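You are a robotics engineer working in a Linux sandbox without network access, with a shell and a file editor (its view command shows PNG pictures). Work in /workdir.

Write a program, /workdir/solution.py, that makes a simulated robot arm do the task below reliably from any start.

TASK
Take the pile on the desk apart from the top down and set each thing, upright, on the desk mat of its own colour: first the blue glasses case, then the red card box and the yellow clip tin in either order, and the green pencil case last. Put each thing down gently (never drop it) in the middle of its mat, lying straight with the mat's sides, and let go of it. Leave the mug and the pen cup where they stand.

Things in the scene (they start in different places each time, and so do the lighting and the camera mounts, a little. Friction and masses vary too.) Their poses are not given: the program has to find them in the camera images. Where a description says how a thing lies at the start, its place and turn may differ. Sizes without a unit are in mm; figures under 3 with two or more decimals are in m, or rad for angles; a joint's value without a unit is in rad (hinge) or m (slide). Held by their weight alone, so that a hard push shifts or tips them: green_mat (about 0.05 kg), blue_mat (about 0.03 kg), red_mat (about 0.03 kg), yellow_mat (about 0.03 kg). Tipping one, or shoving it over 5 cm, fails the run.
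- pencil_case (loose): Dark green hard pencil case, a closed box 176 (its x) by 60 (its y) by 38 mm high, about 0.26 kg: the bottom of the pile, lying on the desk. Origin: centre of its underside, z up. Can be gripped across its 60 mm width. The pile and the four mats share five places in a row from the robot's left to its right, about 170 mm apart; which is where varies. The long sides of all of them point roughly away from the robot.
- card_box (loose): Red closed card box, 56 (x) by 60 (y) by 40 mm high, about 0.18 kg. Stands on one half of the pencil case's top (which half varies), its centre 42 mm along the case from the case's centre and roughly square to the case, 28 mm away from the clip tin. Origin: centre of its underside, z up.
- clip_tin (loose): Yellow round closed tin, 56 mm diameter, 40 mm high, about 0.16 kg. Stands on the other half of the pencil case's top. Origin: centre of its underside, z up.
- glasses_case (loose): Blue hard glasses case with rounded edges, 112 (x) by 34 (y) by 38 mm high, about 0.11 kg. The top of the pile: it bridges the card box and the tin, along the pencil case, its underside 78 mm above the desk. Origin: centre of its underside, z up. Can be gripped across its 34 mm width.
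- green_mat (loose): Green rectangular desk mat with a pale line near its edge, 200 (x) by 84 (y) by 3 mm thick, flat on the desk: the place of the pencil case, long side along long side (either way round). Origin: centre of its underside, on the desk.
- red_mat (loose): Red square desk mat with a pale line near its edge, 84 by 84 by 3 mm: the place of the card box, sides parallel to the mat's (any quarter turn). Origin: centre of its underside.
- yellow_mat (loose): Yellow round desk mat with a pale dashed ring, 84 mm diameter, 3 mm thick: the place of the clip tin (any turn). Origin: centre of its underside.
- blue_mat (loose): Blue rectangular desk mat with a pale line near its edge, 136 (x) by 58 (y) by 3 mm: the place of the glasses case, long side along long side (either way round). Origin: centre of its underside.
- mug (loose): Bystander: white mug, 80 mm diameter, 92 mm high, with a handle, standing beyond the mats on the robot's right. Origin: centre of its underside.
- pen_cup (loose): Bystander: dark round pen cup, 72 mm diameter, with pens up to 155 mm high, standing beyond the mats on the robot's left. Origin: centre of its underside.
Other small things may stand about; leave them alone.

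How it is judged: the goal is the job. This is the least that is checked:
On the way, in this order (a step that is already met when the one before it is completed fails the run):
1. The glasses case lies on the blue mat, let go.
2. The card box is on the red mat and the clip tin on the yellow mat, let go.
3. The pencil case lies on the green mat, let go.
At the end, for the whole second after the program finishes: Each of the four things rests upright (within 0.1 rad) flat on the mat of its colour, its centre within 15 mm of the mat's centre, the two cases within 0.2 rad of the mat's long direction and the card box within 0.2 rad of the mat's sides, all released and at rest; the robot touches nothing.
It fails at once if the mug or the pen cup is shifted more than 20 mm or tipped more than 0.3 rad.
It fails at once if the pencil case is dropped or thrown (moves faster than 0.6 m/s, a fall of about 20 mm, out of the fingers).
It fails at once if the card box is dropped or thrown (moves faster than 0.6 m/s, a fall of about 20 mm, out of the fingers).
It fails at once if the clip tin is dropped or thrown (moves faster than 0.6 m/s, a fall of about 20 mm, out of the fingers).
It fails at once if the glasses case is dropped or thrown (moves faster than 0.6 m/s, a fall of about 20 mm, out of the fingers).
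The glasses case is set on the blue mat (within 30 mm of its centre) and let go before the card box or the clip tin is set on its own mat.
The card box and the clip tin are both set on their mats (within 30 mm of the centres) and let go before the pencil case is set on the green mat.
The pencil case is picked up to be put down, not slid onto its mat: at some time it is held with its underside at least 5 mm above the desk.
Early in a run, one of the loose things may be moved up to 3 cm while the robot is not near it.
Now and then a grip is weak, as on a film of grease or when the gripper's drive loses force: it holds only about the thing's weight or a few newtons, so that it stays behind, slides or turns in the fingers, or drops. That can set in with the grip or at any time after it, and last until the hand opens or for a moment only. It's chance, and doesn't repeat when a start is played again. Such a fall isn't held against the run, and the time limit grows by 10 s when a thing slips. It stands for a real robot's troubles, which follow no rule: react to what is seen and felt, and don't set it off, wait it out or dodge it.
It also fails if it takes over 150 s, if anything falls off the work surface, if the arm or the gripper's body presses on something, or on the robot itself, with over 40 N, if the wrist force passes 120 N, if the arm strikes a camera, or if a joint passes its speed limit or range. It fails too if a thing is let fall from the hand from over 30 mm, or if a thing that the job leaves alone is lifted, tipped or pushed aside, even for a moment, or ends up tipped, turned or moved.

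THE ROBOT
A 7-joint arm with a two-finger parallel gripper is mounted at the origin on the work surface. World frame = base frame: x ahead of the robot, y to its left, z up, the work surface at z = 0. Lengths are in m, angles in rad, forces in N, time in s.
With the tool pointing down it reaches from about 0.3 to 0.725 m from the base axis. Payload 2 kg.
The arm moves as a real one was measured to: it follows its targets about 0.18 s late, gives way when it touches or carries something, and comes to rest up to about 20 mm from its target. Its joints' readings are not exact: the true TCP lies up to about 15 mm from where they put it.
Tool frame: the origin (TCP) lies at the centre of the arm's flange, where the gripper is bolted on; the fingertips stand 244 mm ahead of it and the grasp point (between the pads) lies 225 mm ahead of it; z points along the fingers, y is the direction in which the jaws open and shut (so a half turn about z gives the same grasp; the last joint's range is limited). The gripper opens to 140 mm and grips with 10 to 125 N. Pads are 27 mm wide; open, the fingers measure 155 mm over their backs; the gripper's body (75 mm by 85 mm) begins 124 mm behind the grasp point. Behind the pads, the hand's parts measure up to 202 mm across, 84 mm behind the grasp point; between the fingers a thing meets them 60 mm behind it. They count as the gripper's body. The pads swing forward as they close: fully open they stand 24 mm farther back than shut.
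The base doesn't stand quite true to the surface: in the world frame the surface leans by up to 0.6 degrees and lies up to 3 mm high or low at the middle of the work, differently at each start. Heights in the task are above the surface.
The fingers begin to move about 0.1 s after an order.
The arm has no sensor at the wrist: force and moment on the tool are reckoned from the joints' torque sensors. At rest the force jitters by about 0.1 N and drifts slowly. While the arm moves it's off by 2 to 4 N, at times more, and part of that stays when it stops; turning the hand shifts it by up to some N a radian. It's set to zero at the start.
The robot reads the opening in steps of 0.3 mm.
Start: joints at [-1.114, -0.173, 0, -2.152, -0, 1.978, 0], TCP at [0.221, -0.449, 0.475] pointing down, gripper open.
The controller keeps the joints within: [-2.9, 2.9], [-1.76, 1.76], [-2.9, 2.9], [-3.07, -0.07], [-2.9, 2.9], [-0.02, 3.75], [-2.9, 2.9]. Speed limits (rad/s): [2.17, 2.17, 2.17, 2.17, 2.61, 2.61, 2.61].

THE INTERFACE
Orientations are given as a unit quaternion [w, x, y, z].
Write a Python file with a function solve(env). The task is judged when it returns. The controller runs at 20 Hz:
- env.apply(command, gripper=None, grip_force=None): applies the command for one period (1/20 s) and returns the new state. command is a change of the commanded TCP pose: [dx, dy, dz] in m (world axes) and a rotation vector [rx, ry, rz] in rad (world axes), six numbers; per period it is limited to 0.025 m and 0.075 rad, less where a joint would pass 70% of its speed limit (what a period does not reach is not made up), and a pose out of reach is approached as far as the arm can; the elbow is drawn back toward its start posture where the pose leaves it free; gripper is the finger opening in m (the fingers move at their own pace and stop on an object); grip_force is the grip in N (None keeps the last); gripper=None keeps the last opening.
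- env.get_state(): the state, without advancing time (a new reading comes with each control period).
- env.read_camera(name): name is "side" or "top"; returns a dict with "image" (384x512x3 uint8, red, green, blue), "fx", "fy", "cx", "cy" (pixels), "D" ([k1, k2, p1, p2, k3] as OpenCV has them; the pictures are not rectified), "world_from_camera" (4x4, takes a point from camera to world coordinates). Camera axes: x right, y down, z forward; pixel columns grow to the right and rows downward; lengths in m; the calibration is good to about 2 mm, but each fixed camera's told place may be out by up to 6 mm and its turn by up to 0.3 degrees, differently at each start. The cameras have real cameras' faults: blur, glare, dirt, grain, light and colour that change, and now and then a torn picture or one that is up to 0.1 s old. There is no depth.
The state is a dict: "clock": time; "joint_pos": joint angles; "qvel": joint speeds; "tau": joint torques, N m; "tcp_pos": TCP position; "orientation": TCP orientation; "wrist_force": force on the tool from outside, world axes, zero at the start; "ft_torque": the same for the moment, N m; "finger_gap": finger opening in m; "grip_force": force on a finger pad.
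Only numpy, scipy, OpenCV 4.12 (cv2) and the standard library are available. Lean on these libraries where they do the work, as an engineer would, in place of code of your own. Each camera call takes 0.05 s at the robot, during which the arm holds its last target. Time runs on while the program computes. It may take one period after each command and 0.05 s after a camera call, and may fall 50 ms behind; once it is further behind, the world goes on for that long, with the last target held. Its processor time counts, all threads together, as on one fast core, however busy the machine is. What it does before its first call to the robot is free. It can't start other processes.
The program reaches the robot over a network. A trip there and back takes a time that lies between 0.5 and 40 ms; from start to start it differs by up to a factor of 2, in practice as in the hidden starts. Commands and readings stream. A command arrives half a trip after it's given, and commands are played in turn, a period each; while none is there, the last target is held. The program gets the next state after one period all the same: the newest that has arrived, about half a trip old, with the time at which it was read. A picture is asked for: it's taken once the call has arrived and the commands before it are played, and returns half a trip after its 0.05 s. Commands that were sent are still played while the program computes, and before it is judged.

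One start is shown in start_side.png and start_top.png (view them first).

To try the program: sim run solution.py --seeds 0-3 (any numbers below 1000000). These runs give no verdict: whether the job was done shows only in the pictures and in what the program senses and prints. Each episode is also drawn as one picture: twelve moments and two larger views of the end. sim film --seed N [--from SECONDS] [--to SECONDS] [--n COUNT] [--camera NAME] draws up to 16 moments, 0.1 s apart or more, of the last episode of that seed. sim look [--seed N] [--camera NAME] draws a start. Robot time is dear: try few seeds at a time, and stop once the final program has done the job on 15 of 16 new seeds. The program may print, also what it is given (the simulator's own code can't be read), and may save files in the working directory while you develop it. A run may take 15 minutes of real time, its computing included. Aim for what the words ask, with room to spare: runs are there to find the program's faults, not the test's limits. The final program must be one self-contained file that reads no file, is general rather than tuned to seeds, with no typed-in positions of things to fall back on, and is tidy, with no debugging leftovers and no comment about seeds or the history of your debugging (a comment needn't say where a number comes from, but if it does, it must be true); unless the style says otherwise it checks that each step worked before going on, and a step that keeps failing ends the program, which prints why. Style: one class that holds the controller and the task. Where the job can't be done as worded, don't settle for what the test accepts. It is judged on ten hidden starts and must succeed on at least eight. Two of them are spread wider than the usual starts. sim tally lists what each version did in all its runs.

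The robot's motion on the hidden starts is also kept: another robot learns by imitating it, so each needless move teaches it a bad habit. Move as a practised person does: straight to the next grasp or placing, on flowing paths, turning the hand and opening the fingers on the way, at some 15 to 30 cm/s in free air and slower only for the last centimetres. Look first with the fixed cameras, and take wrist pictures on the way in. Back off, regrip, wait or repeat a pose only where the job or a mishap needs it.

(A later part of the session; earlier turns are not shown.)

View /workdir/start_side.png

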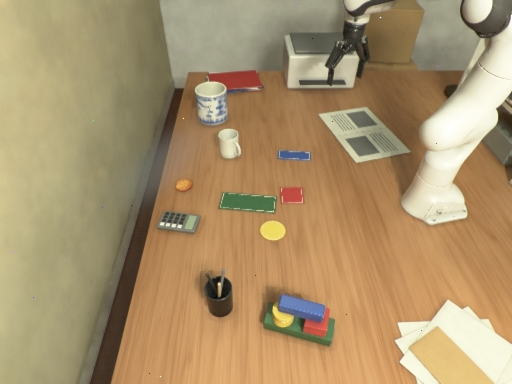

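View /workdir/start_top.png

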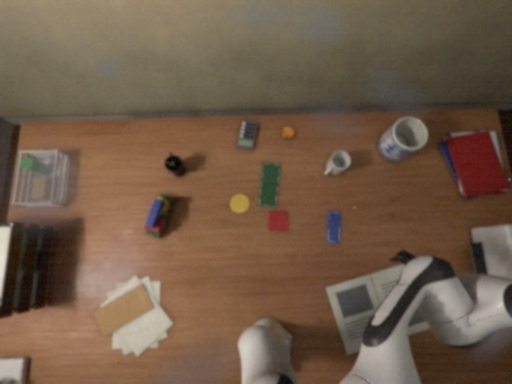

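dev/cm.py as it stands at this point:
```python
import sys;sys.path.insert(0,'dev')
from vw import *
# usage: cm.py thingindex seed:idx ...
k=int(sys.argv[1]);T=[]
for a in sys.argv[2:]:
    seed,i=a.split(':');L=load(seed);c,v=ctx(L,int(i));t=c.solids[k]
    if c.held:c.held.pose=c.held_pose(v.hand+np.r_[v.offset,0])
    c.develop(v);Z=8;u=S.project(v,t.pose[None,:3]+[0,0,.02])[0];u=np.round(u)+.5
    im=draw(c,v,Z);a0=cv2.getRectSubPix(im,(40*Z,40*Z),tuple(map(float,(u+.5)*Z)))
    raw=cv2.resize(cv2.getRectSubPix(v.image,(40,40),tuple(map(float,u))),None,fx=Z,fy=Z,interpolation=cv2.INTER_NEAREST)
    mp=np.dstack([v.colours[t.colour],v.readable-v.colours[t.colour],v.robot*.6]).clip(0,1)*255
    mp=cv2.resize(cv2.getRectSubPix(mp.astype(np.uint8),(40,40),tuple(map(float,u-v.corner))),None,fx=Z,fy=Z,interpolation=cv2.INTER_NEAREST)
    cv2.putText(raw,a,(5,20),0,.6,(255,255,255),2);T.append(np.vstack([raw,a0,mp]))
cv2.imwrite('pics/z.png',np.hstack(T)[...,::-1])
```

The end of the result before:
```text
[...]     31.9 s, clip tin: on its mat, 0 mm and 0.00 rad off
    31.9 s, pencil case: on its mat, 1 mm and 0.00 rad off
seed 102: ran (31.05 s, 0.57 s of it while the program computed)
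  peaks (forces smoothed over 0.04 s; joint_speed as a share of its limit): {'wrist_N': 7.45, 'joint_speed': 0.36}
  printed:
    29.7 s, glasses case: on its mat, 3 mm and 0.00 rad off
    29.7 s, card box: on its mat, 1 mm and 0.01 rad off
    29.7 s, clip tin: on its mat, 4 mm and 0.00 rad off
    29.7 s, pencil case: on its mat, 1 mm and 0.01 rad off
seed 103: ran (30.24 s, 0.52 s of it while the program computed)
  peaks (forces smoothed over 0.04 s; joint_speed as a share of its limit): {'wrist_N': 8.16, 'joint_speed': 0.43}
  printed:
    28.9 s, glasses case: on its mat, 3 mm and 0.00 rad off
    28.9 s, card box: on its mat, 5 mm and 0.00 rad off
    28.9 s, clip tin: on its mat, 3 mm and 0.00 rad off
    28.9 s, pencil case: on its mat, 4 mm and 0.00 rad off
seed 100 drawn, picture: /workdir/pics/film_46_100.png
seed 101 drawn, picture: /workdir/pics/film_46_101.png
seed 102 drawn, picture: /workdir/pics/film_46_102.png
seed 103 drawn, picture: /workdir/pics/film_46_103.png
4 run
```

```bash
cd /workdir && cat > dev/end.py <<'EOF'
import sys,glob,cv2,numpy as np
T=[]
for s in sys.argv[1:]:
    f=max(glob.glob('pics/film_*_%s.png'%s),key=lambda f:int(f.split('_')[1]));im=cv2.imread(f)[-450:]
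    side=cv2.resize(im[140:450,600+170:600+460],None,fx=2.4,fy=2.4,interpolation=cv2.INTER_CUBIC)
    top=cv2.resize(np.rot90(im[150:330,130:440]).copy(),None,fx=2.4,fy=2.4,interpolation=cv2.INTER_CUBIC)
    r=np.hstack([side,top]);cv2.putText(r,s,(5,30),0,1,(255,255,255),2);T.append(r)
if len(T)%2:T.append(T[0]*0)
cv2.imwrite('pics/z.png',np.vstack([np.hstack(T[i:i+2]) for i in range(0,len(T),2)]))
EOF
python3 dev/end.py 100 101 102 103
```

View /workdir/pics/z.png

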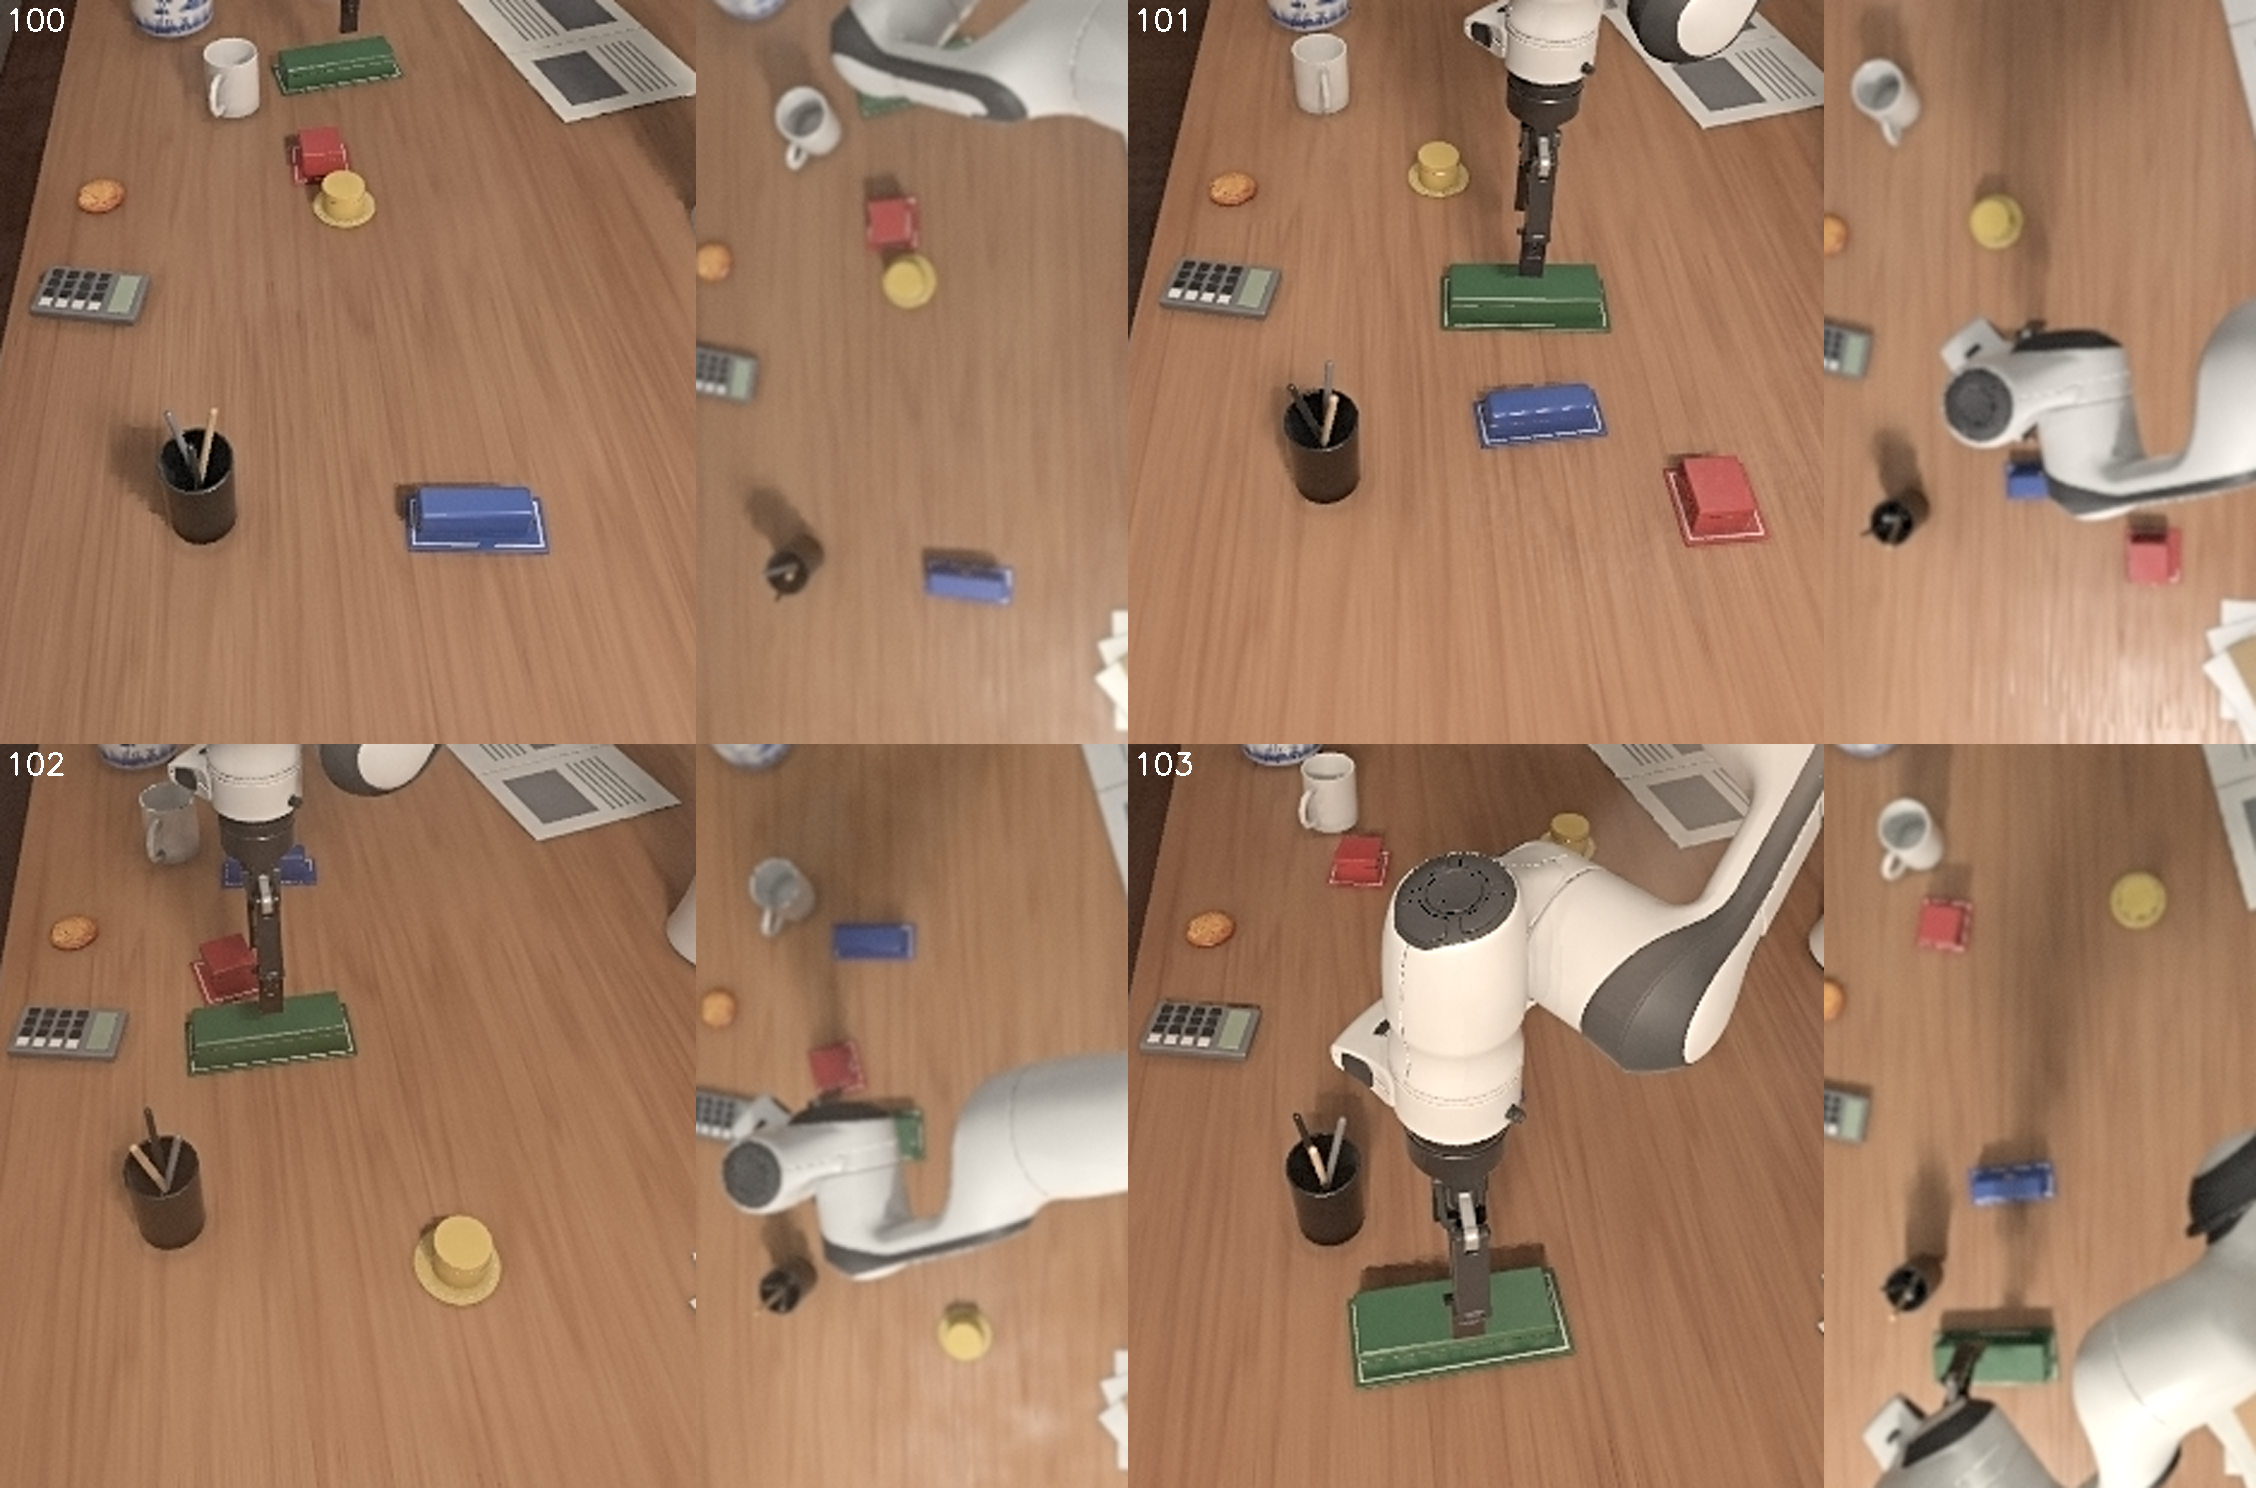

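```bash
cd /workdir && sim run solution.py --seeds 104-107 | grep -v drawn; python3 dev/end.py 104 105 106 107; sim tally | tail -3
```

View /workdir/pics/z.png

```text
seed 104: ran (26.91 s, 0.57 s of it while the program computed)
  peaks (forces smoothed over 0.04 s; joint_speed as a share of its limit): {'wrist_N': 7.22, 'joint_speed': 0.31}
  printed:
    25.6 s, glasses case: on its mat, 1 mm and 0.00 rad off
    25.6 s, card box: on its mat, 1 mm and 0.00 rad off
    25.6 s, clip tin: on its mat, 2 mm and 0.00 rad off
    25.6 s, pencil case: on its mat, 1 mm and 0.01 rad off
seed 105: ran (26.31 s, 0.55 s of it while the program computed)
  peaks (forces smoothed over 0.04 s; joint_speed as a share of its limit): {'wrist_N': 9.94, 'joint_speed': 0.51}
  printed:
    25.0 s, glasses case: on its mat, 3 mm and 0.00 rad off
    25.0 s, card box: on its mat, 1 mm and 0.00 rad off
    25.0 s, clip tin: on its mat, 1 mm and 0.00 rad off
    25.0 s, pencil case: on its mat, 1 mm and 0.00 rad off
seed 106: ran (32.46 s, 0.65 s of it while the program computed)
  peaks (forces smoothed over 0.04 s; joint_speed as a share of its limit): {'wrist_N': 7.45, 'joint_speed': 0.42}
  printed:
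    31.1 s, glasses case: on its mat, 2 mm and 0.00 rad off
    31.1 s, card box: on its mat, 2 mm and 0.01 rad off
    31.1 s, clip tin: on its mat, 2 mm and 0.00 rad off
    31.1 s, pencil case: on its mat, 1 mm and 0.00 rad off
seed 107: ran (30.63 s, 0.62 s of it while the program computed)
  peaks (forces smoothed over 0.04 s; joint_speed as a share of its limit): {'wrist_N': 7.43, 'joint_speed': 0.38}
  printed:
    29.3 s, glasses case: on its mat, 2 mm and 0.01 rad off
    29.3 s, card box: on its mat, 3 mm and 0.00 rad off
    29.3 s, clip tin: on its mat, 2 mm and 0.00 rad off
    29.3 s, pencil case: on its mat, 1 mm and 0.00 rad off
4 run
version 10, dev/run_inject.py: 1 runs, on seeds 4; peak wrist force 9 N, highest fall 73 mm, largest shift of a thing to be left alone 0 mm
version 11, dev/run_inject.py: 1 runs, on seeds 4; peak wrist force 7 N, highest fall 0 mm, largest shift of a thing to be left alone 0 mm
version 12, solution.py as it stands: 8 runs, on seeds 100-107; peak wrist force 10 N, highest fall 0 mm, largest shift of a thing to be left alone 0 mm
```

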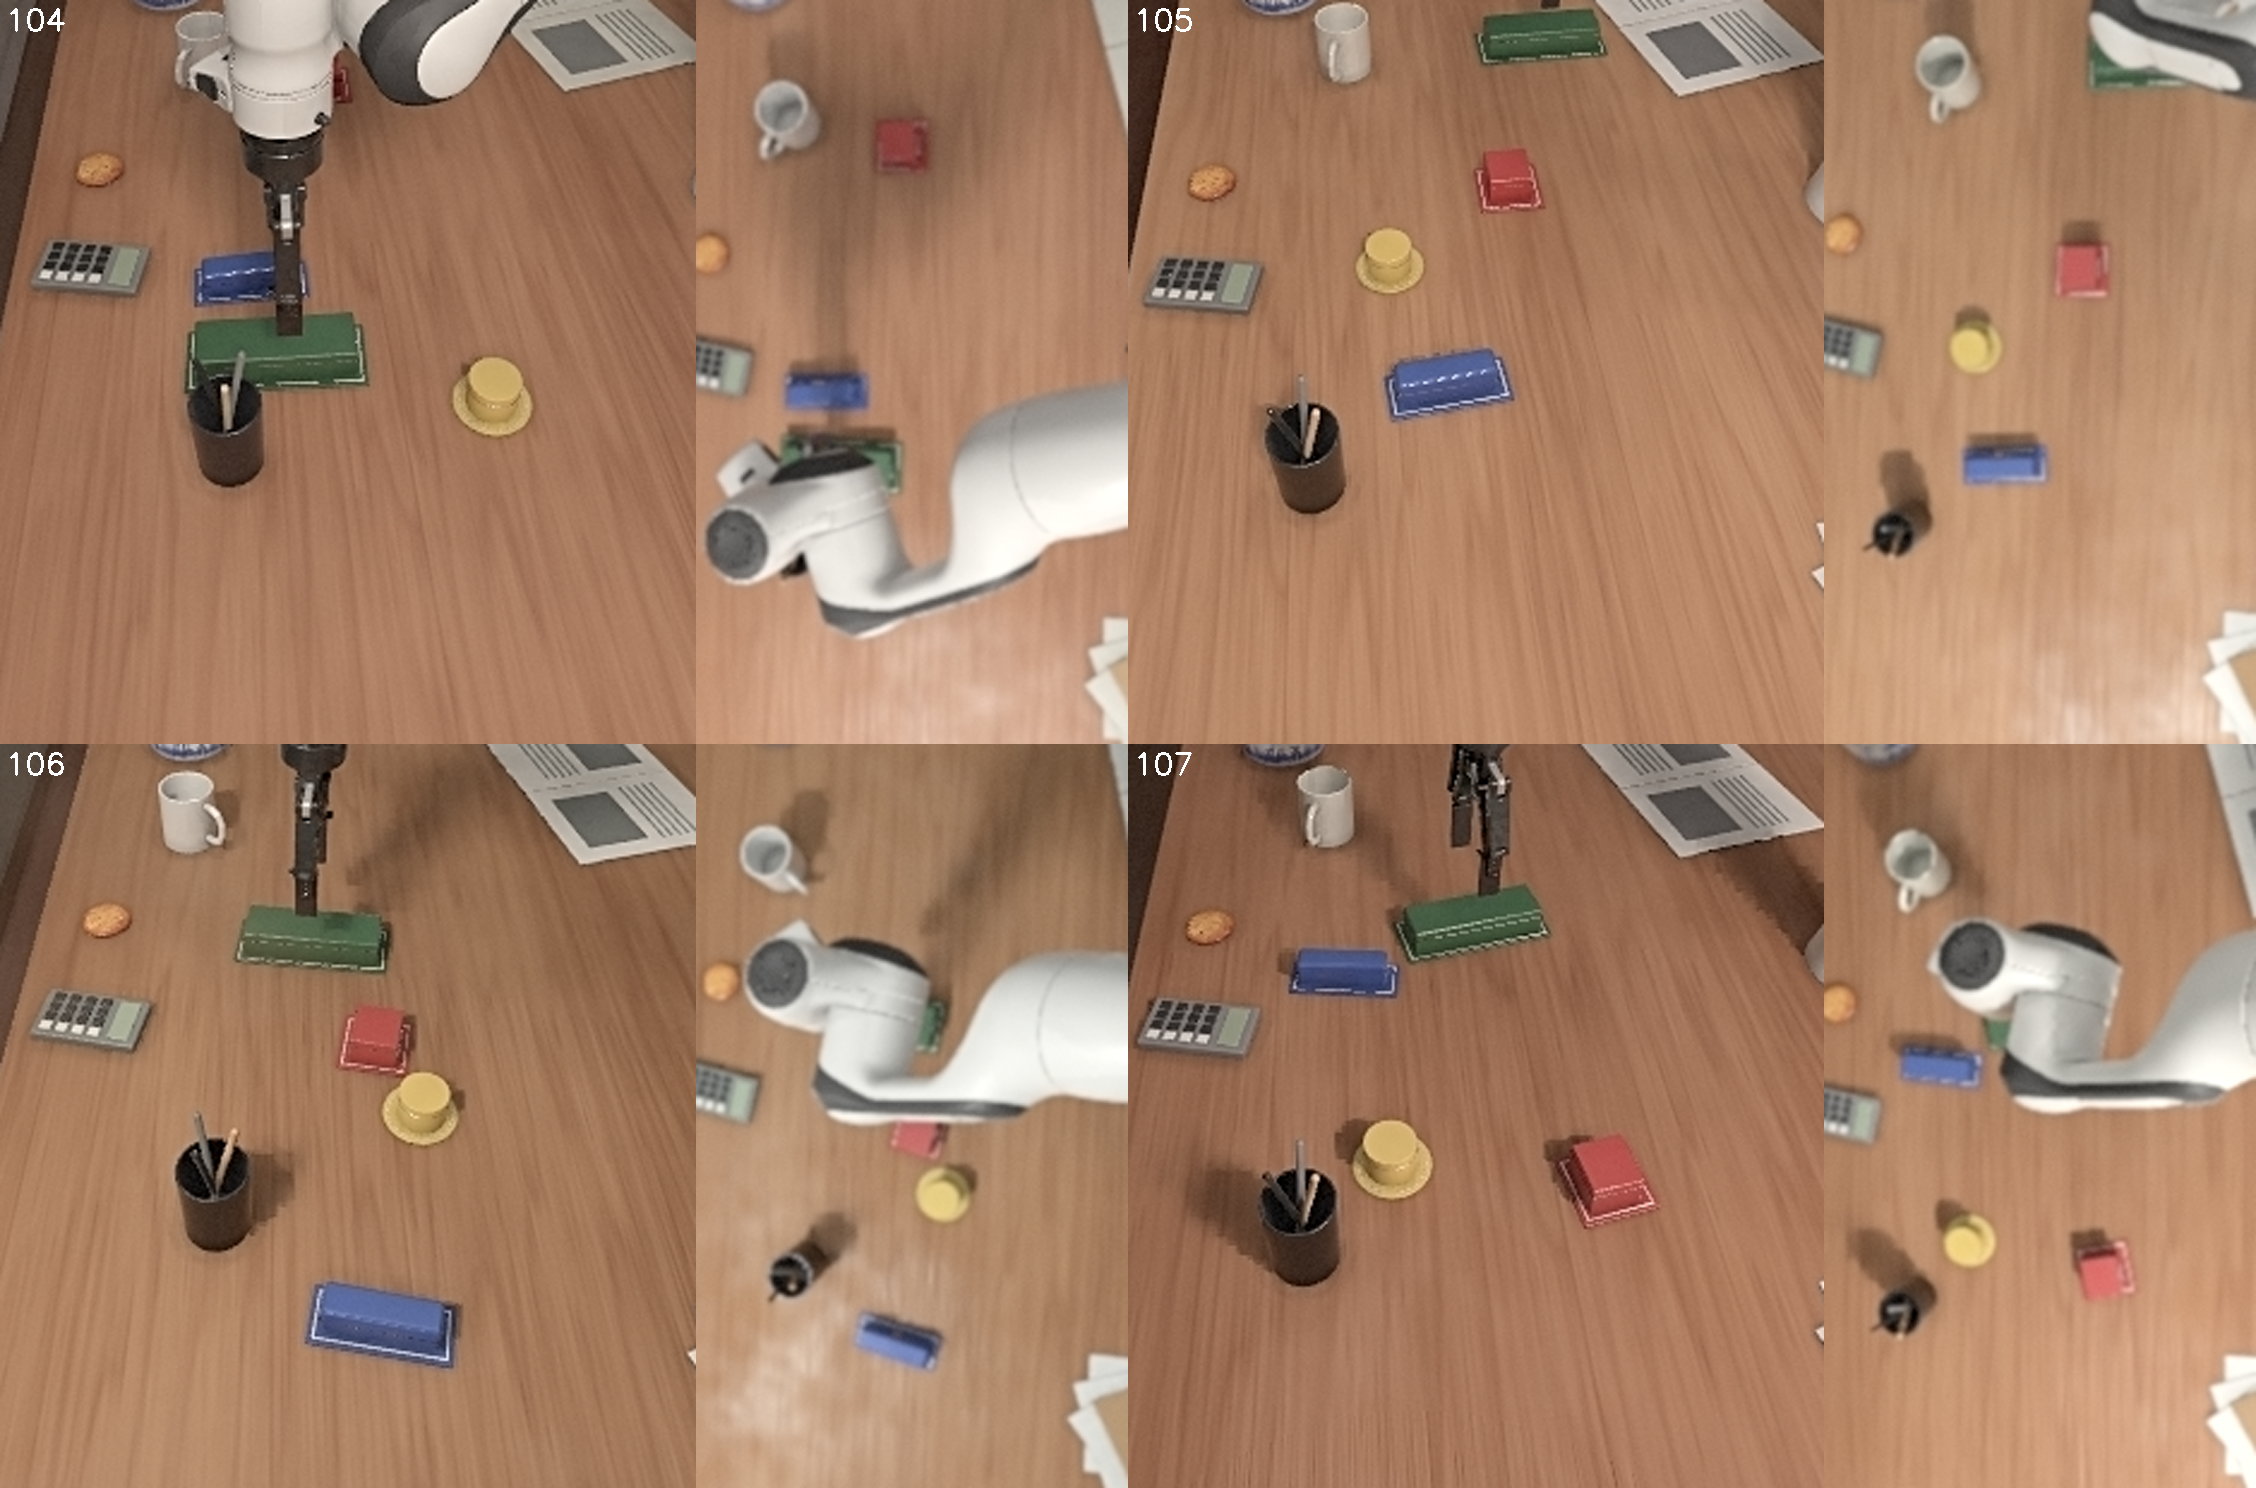

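```bash
cd /workdir && sim run solution.py --seeds 108-111 | grep -v drawn; python3 dev/end.py 108 109 110 111; sim tally | tail -1
```

View /workdir/pics/z.png

```text
seed 108: ran (30.37 s, 0.34 s of it while the program computed)
  peaks (forces smoothed over 0.04 s; joint_speed as a share of its limit): {'wrist_N': 8.66, 'joint_speed': 0.28}
  printed:
    29.1 s, glasses case: on its mat, 7 mm and 0.00 rad off
    29.1 s, card box: on its mat, 2 mm and 0.00 rad off
    29.1 s, clip tin: on its mat, 0 mm and 0.00 rad off
    29.1 s, pencil case: on its mat, 1 mm and 0.01 rad off
seed 109: ran (28.76 s, 0.87 s of it while the program computed)
  peaks (forces smoothed over 0.04 s; joint_speed as a share of its limit): {'wrist_N': 8.51, 'joint_speed': 0.38}
  printed:
    27.4 s, glasses case: on its mat, 4 mm and 0.00 rad off
    27.4 s, card box: on its mat, 2 mm and 0.00 rad off
    27.4 s, clip tin: on its mat, 3 mm and 0.00 rad off
    27.4 s, pencil case: on its mat, 1 mm and 0.01 rad off
seed 110: ran (32.04 s, 0.4 s of it while the program computed)
  peaks (forces smoothed over 0.04 s; joint_speed as a share of its limit): {'wrist_N': 7.29, 'joint_speed': 0.39}
  printed:
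    30.7 s, glasses case: on its mat, 2 mm and 0.00 rad off
    30.7 s, card box: on its mat, 7 mm and 0.01 rad off
    30.7 s, clip tin: on its mat, 3 mm and 0.00 rad off
    30.7 s, pencil case: on its mat, 2 mm and 0.01 rad off
seed 111: ran (28.37 s, 0.39 s of it while the program computed)
  peaks (forces smoothed over 0.04 s; joint_speed as a share of its limit): {'wrist_N': 8.13, 'joint_speed': 0.4}
  printed:
    27.0 s, glasses case: on its mat, 3 mm and 0.00 rad off
    27.0 s, card box: on its mat, 1 mm and 0.00 rad off
    27.0 s, clip tin: on its mat, 2 mm and 0.00 rad off
    27.0 s, pencil case: on its mat, 3 mm and 0.01 rad off
4 run
version 12, solution.py as it stands: 12 runs, on seeds 100-111; peak wrist force 10 N, highest fall 0 mm, largest shift of a thing to be left alone 0 mm
```

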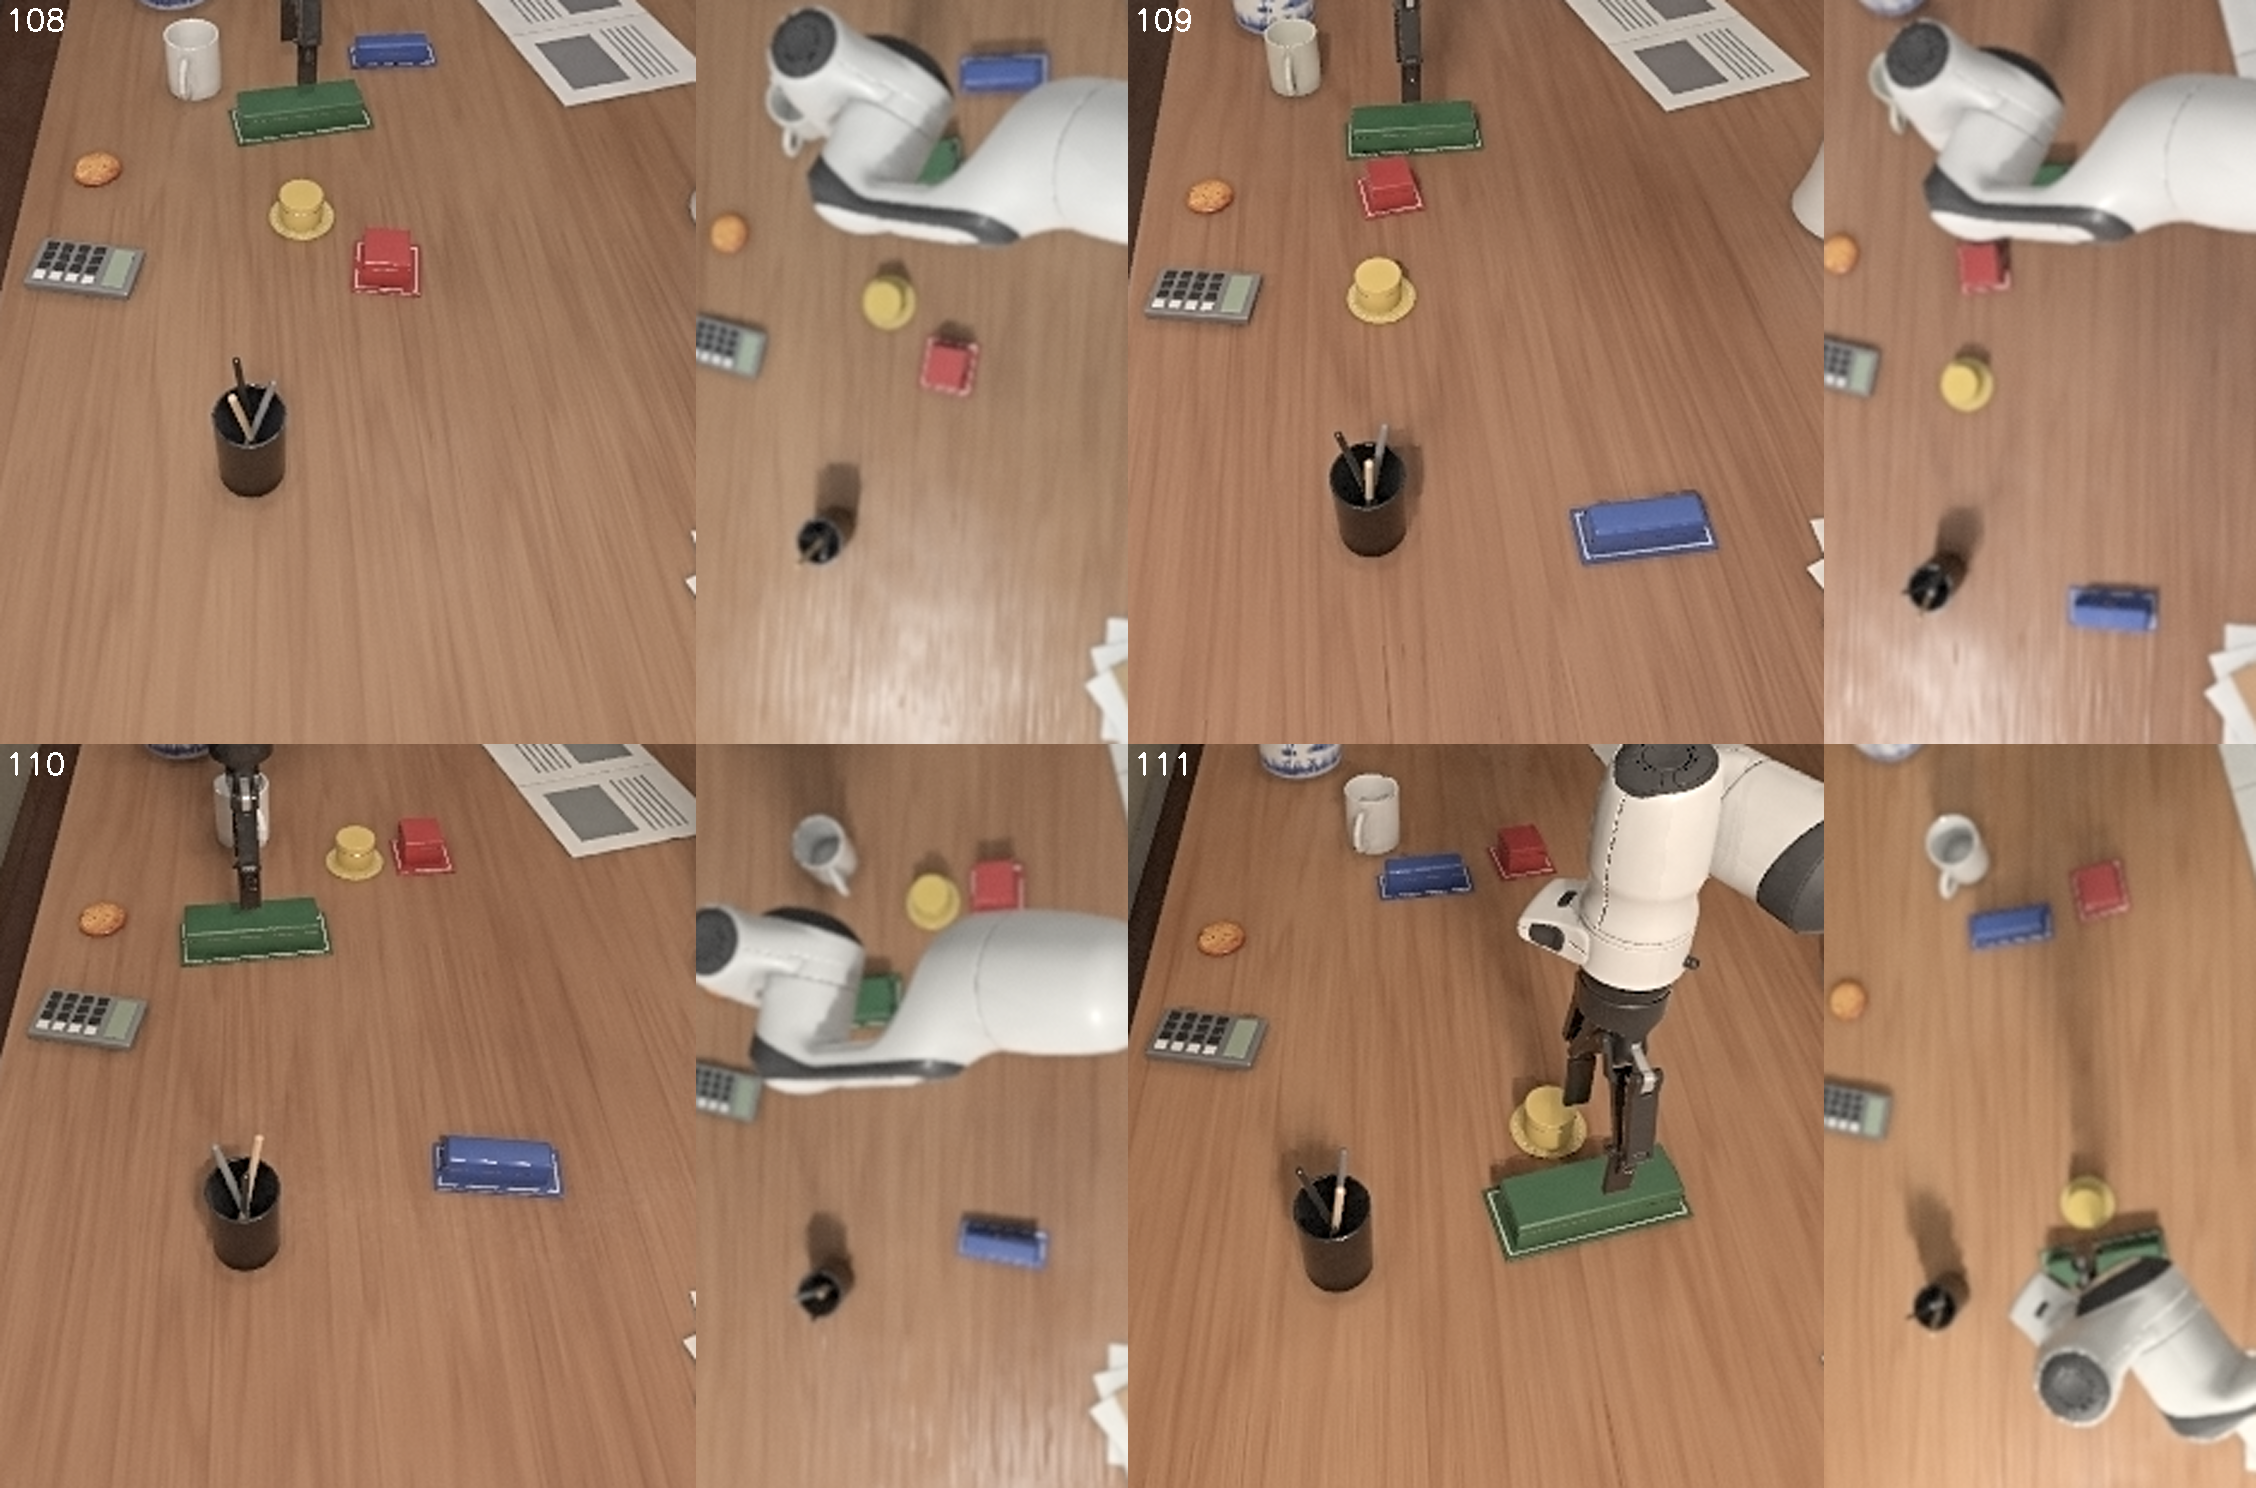

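```bash
cd /workdir && sim run solution.py --seeds 112-115 | grep -v drawn; python3 dev/end.py 112 113 114 115; sim tally; cmp solution.py /tmp/final_a.py && echo unchanged; grep -n -i "seed\|open(\|pickle\|debug" solution.py; wc -l solution.py
```

View /workdir/pics/z.png

```text
seed 112: ran (32.33 s, 0.53 s of it while the program computed)
  peaks (forces smoothed over 0.04 s; joint_speed as a share of its limit): {'wrist_N': 6.43, 'joint_speed': 0.43}
  printed:
    31.0 s, glasses case: on its mat, 3 mm and 0.01 rad off
    31.0 s, card box: on its mat, 1 mm and 0.00 rad off
    31.0 s, clip tin: on its mat, 1 mm and 0.00 rad off
    31.0 s, pencil case: on its mat, 2 mm and 0.00 rad off
seed 113: ran (26.81 s, 0.28 s of it while the program computed)
  peaks (forces smoothed over 0.04 s; joint_speed as a share of its limit): {'wrist_N': 8.5, 'joint_speed': 0.33}
  printed:
    25.5 s, glasses case: on its mat, 2 mm and 0.00 rad off
    25.5 s, card box: on its mat, 0 mm and 0.00 rad off
    25.5 s, clip tin: on its mat, 2 mm and 0.00 rad off
    25.5 s, pencil case: on its mat, 3 mm and 0.00 rad off
seed 114: ran (31.55 s, 0.72 s of it while the program computed)
  peaks (forces smoothed over 0.04 s; joint_speed as a share of its limit): {'wrist_N': 7.85, 'joint_speed': 0.37}
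  printed:
    30.2 s, glasses case: on its mat, 3 mm and 0.04 rad off
    30.2 s, card box: on its mat, 2 mm and 0.01 rad off
    30.2 s, clip tin: on its mat, 1 mm and 0.00 rad off
    30.2 s, pencil case: on its mat, 1 mm and 0.00 rad off
seed 115: ran (28.59 s, 0.55 s of it while the program computed)
  peaks (forces smoothed over 0.04 s; joint_speed as a share of its limit): {'wrist_N': 8.02, 'joint_speed': 0.31}
  printed:
    27.3 s, glasses case: on its mat, 1 mm and 0.00 rad off
    27.3 s, card box: on its mat, 1 mm and 0.00 rad off
    27.3 s, clip tin: on its mat, 2 mm and 0.00 rad off
    27.3 s, pencil case: on its mat, 1 mm and 0.00 rad off
4 run
version 1, dev/cap.py: 4 runs, on seeds 0-3; peak wrist force 0 N, highest fall 0 mm, largest shift of a thing to be left alone 0 mm
version 2, dev/exp1.py: 1 runs, on seeds 0; peak wrist force 20 N, highest fall 0 mm, largest shift of a thing to be left alone 0 mm
version 3, dev/cap.py: 20 runs, on seeds 4-23; peak wrist force 0 N, highest fall 0 mm, largest shift of a thing to be left alone 0 mm
version 4, dev/run.py: 1 runs, on seeds 0; peak wrist force 8 N, highest fall 0 mm, largest shift of a thing to be left alone 0 mm
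version 5, dev/run.py: 4 runs, on seeds 1-4; peak wrist force 36 N, highest fall 0 mm, largest shift of a thing to be left alone 0 mm
version 6, dev/run.py: 4 runs, on seeds 1,3,5-6; peak wrist force 8 N, highest fall 0 mm, largest shift of a thing to be left alone 0 mm
version 7, dev/run.py: 4 runs, on seeds 1,14,20-21; peak wrist force 8 N, highest fall 0 mm, largest shift of a thing to be left alone 0 mm
version 8, dev/run_inject.py: 1 runs, on seeds 11; peak wrist force 8 N, highest fall 33 mm, largest shift of a thing to be left alone 0 mm
version 9, dev/run_inject.py: 1 runs, on seeds 4; peak wrist force 13 N, highest fall 65 mm, largest shift of a thing to be left alone 0 mm
version 10, dev/run_inject.py: 1 runs, on seeds 4; peak wrist force 9 N, highest fall 73 mm, largest shift of a thing to be left alone 0 mm
version 11, dev/run_inject.py: 1 runs, on seeds 4; peak wrist force 7 N, highest fall 0 mm, largest shift of a thing to be left alone 0 mm
version 12, solution.py as it stands: 16 runs, on seeds 100-115; peak wrist force 10 N, highest fall 0 mm, largest shift of a thing to be left alone 0 mm
unchanged
1112 solution.py
```

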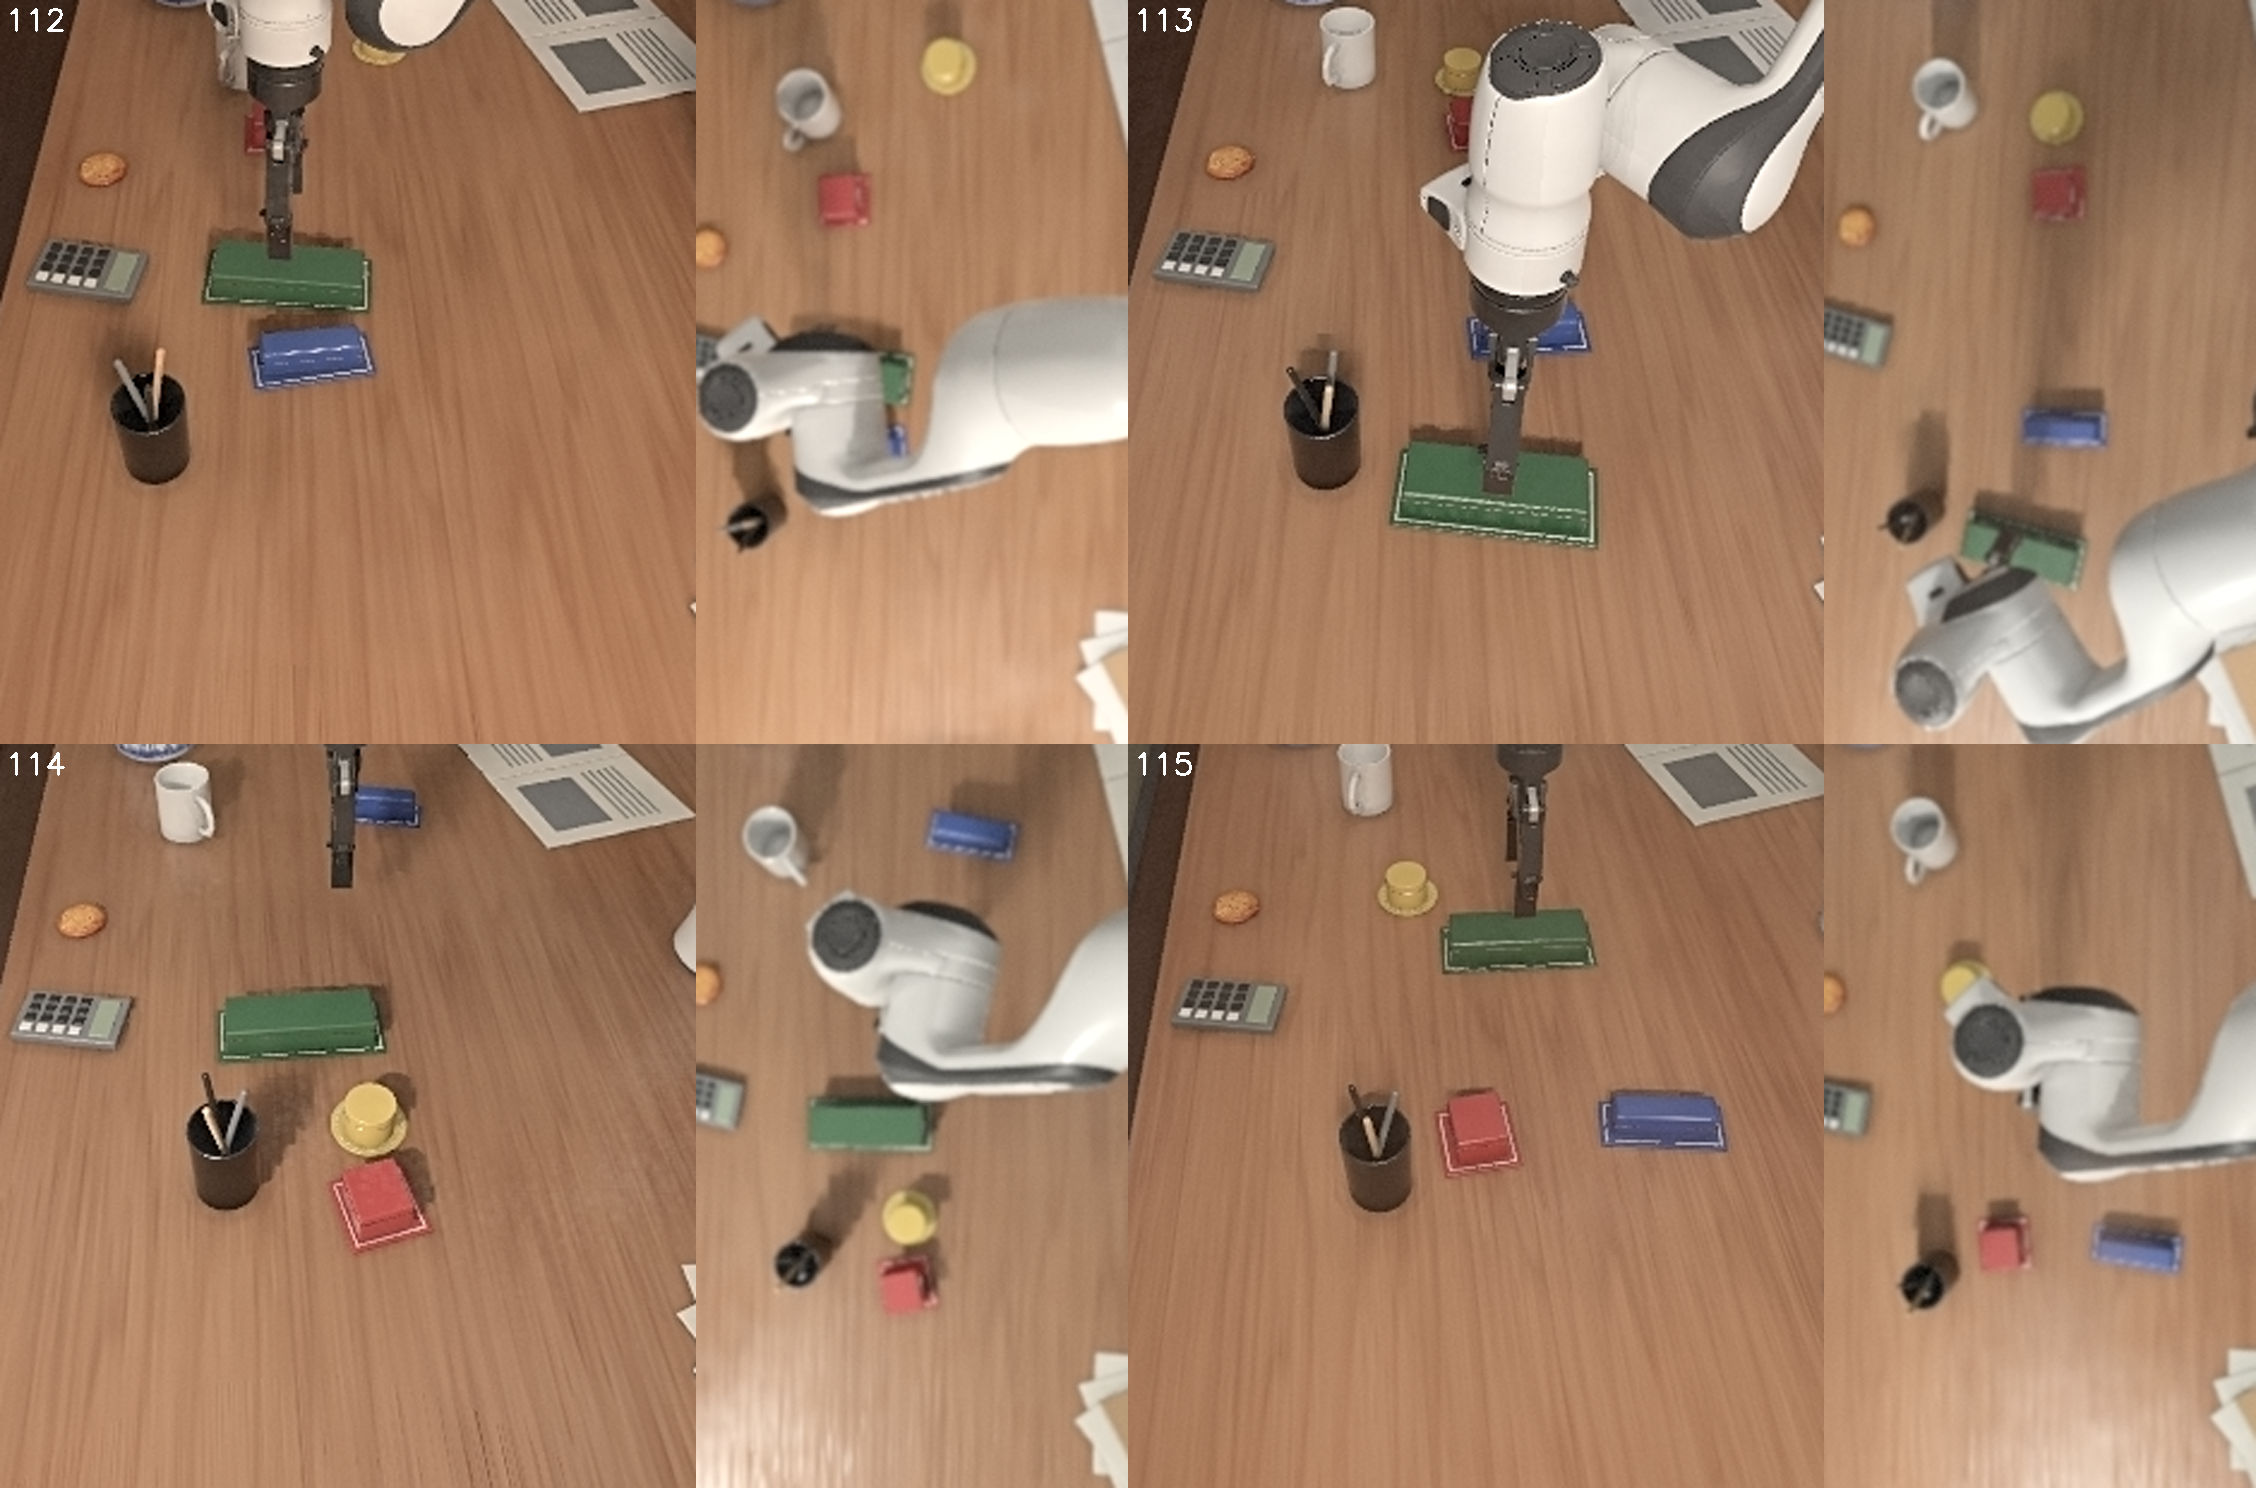

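```bash
cd /workdir && sim film --seed 114 --from 26 --to 31 --n 12 --camera side
```

```text
picture: /workdir/pics/part_3_114.png
```

View /workdir/pics/part_3_114.png

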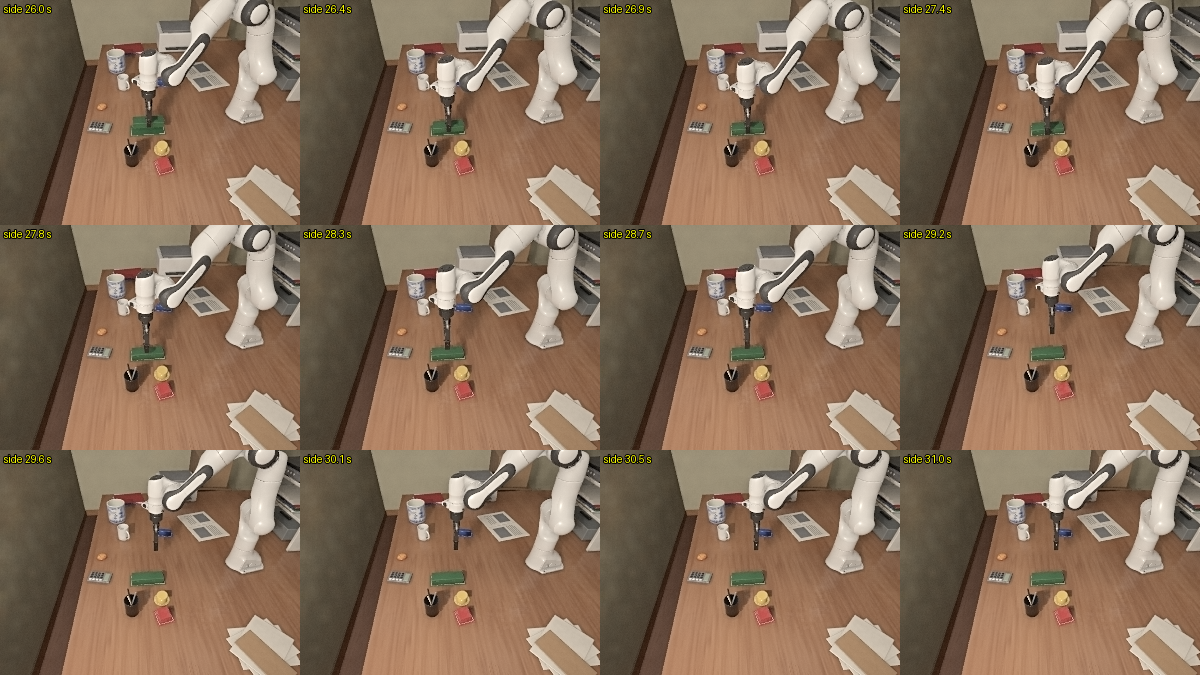

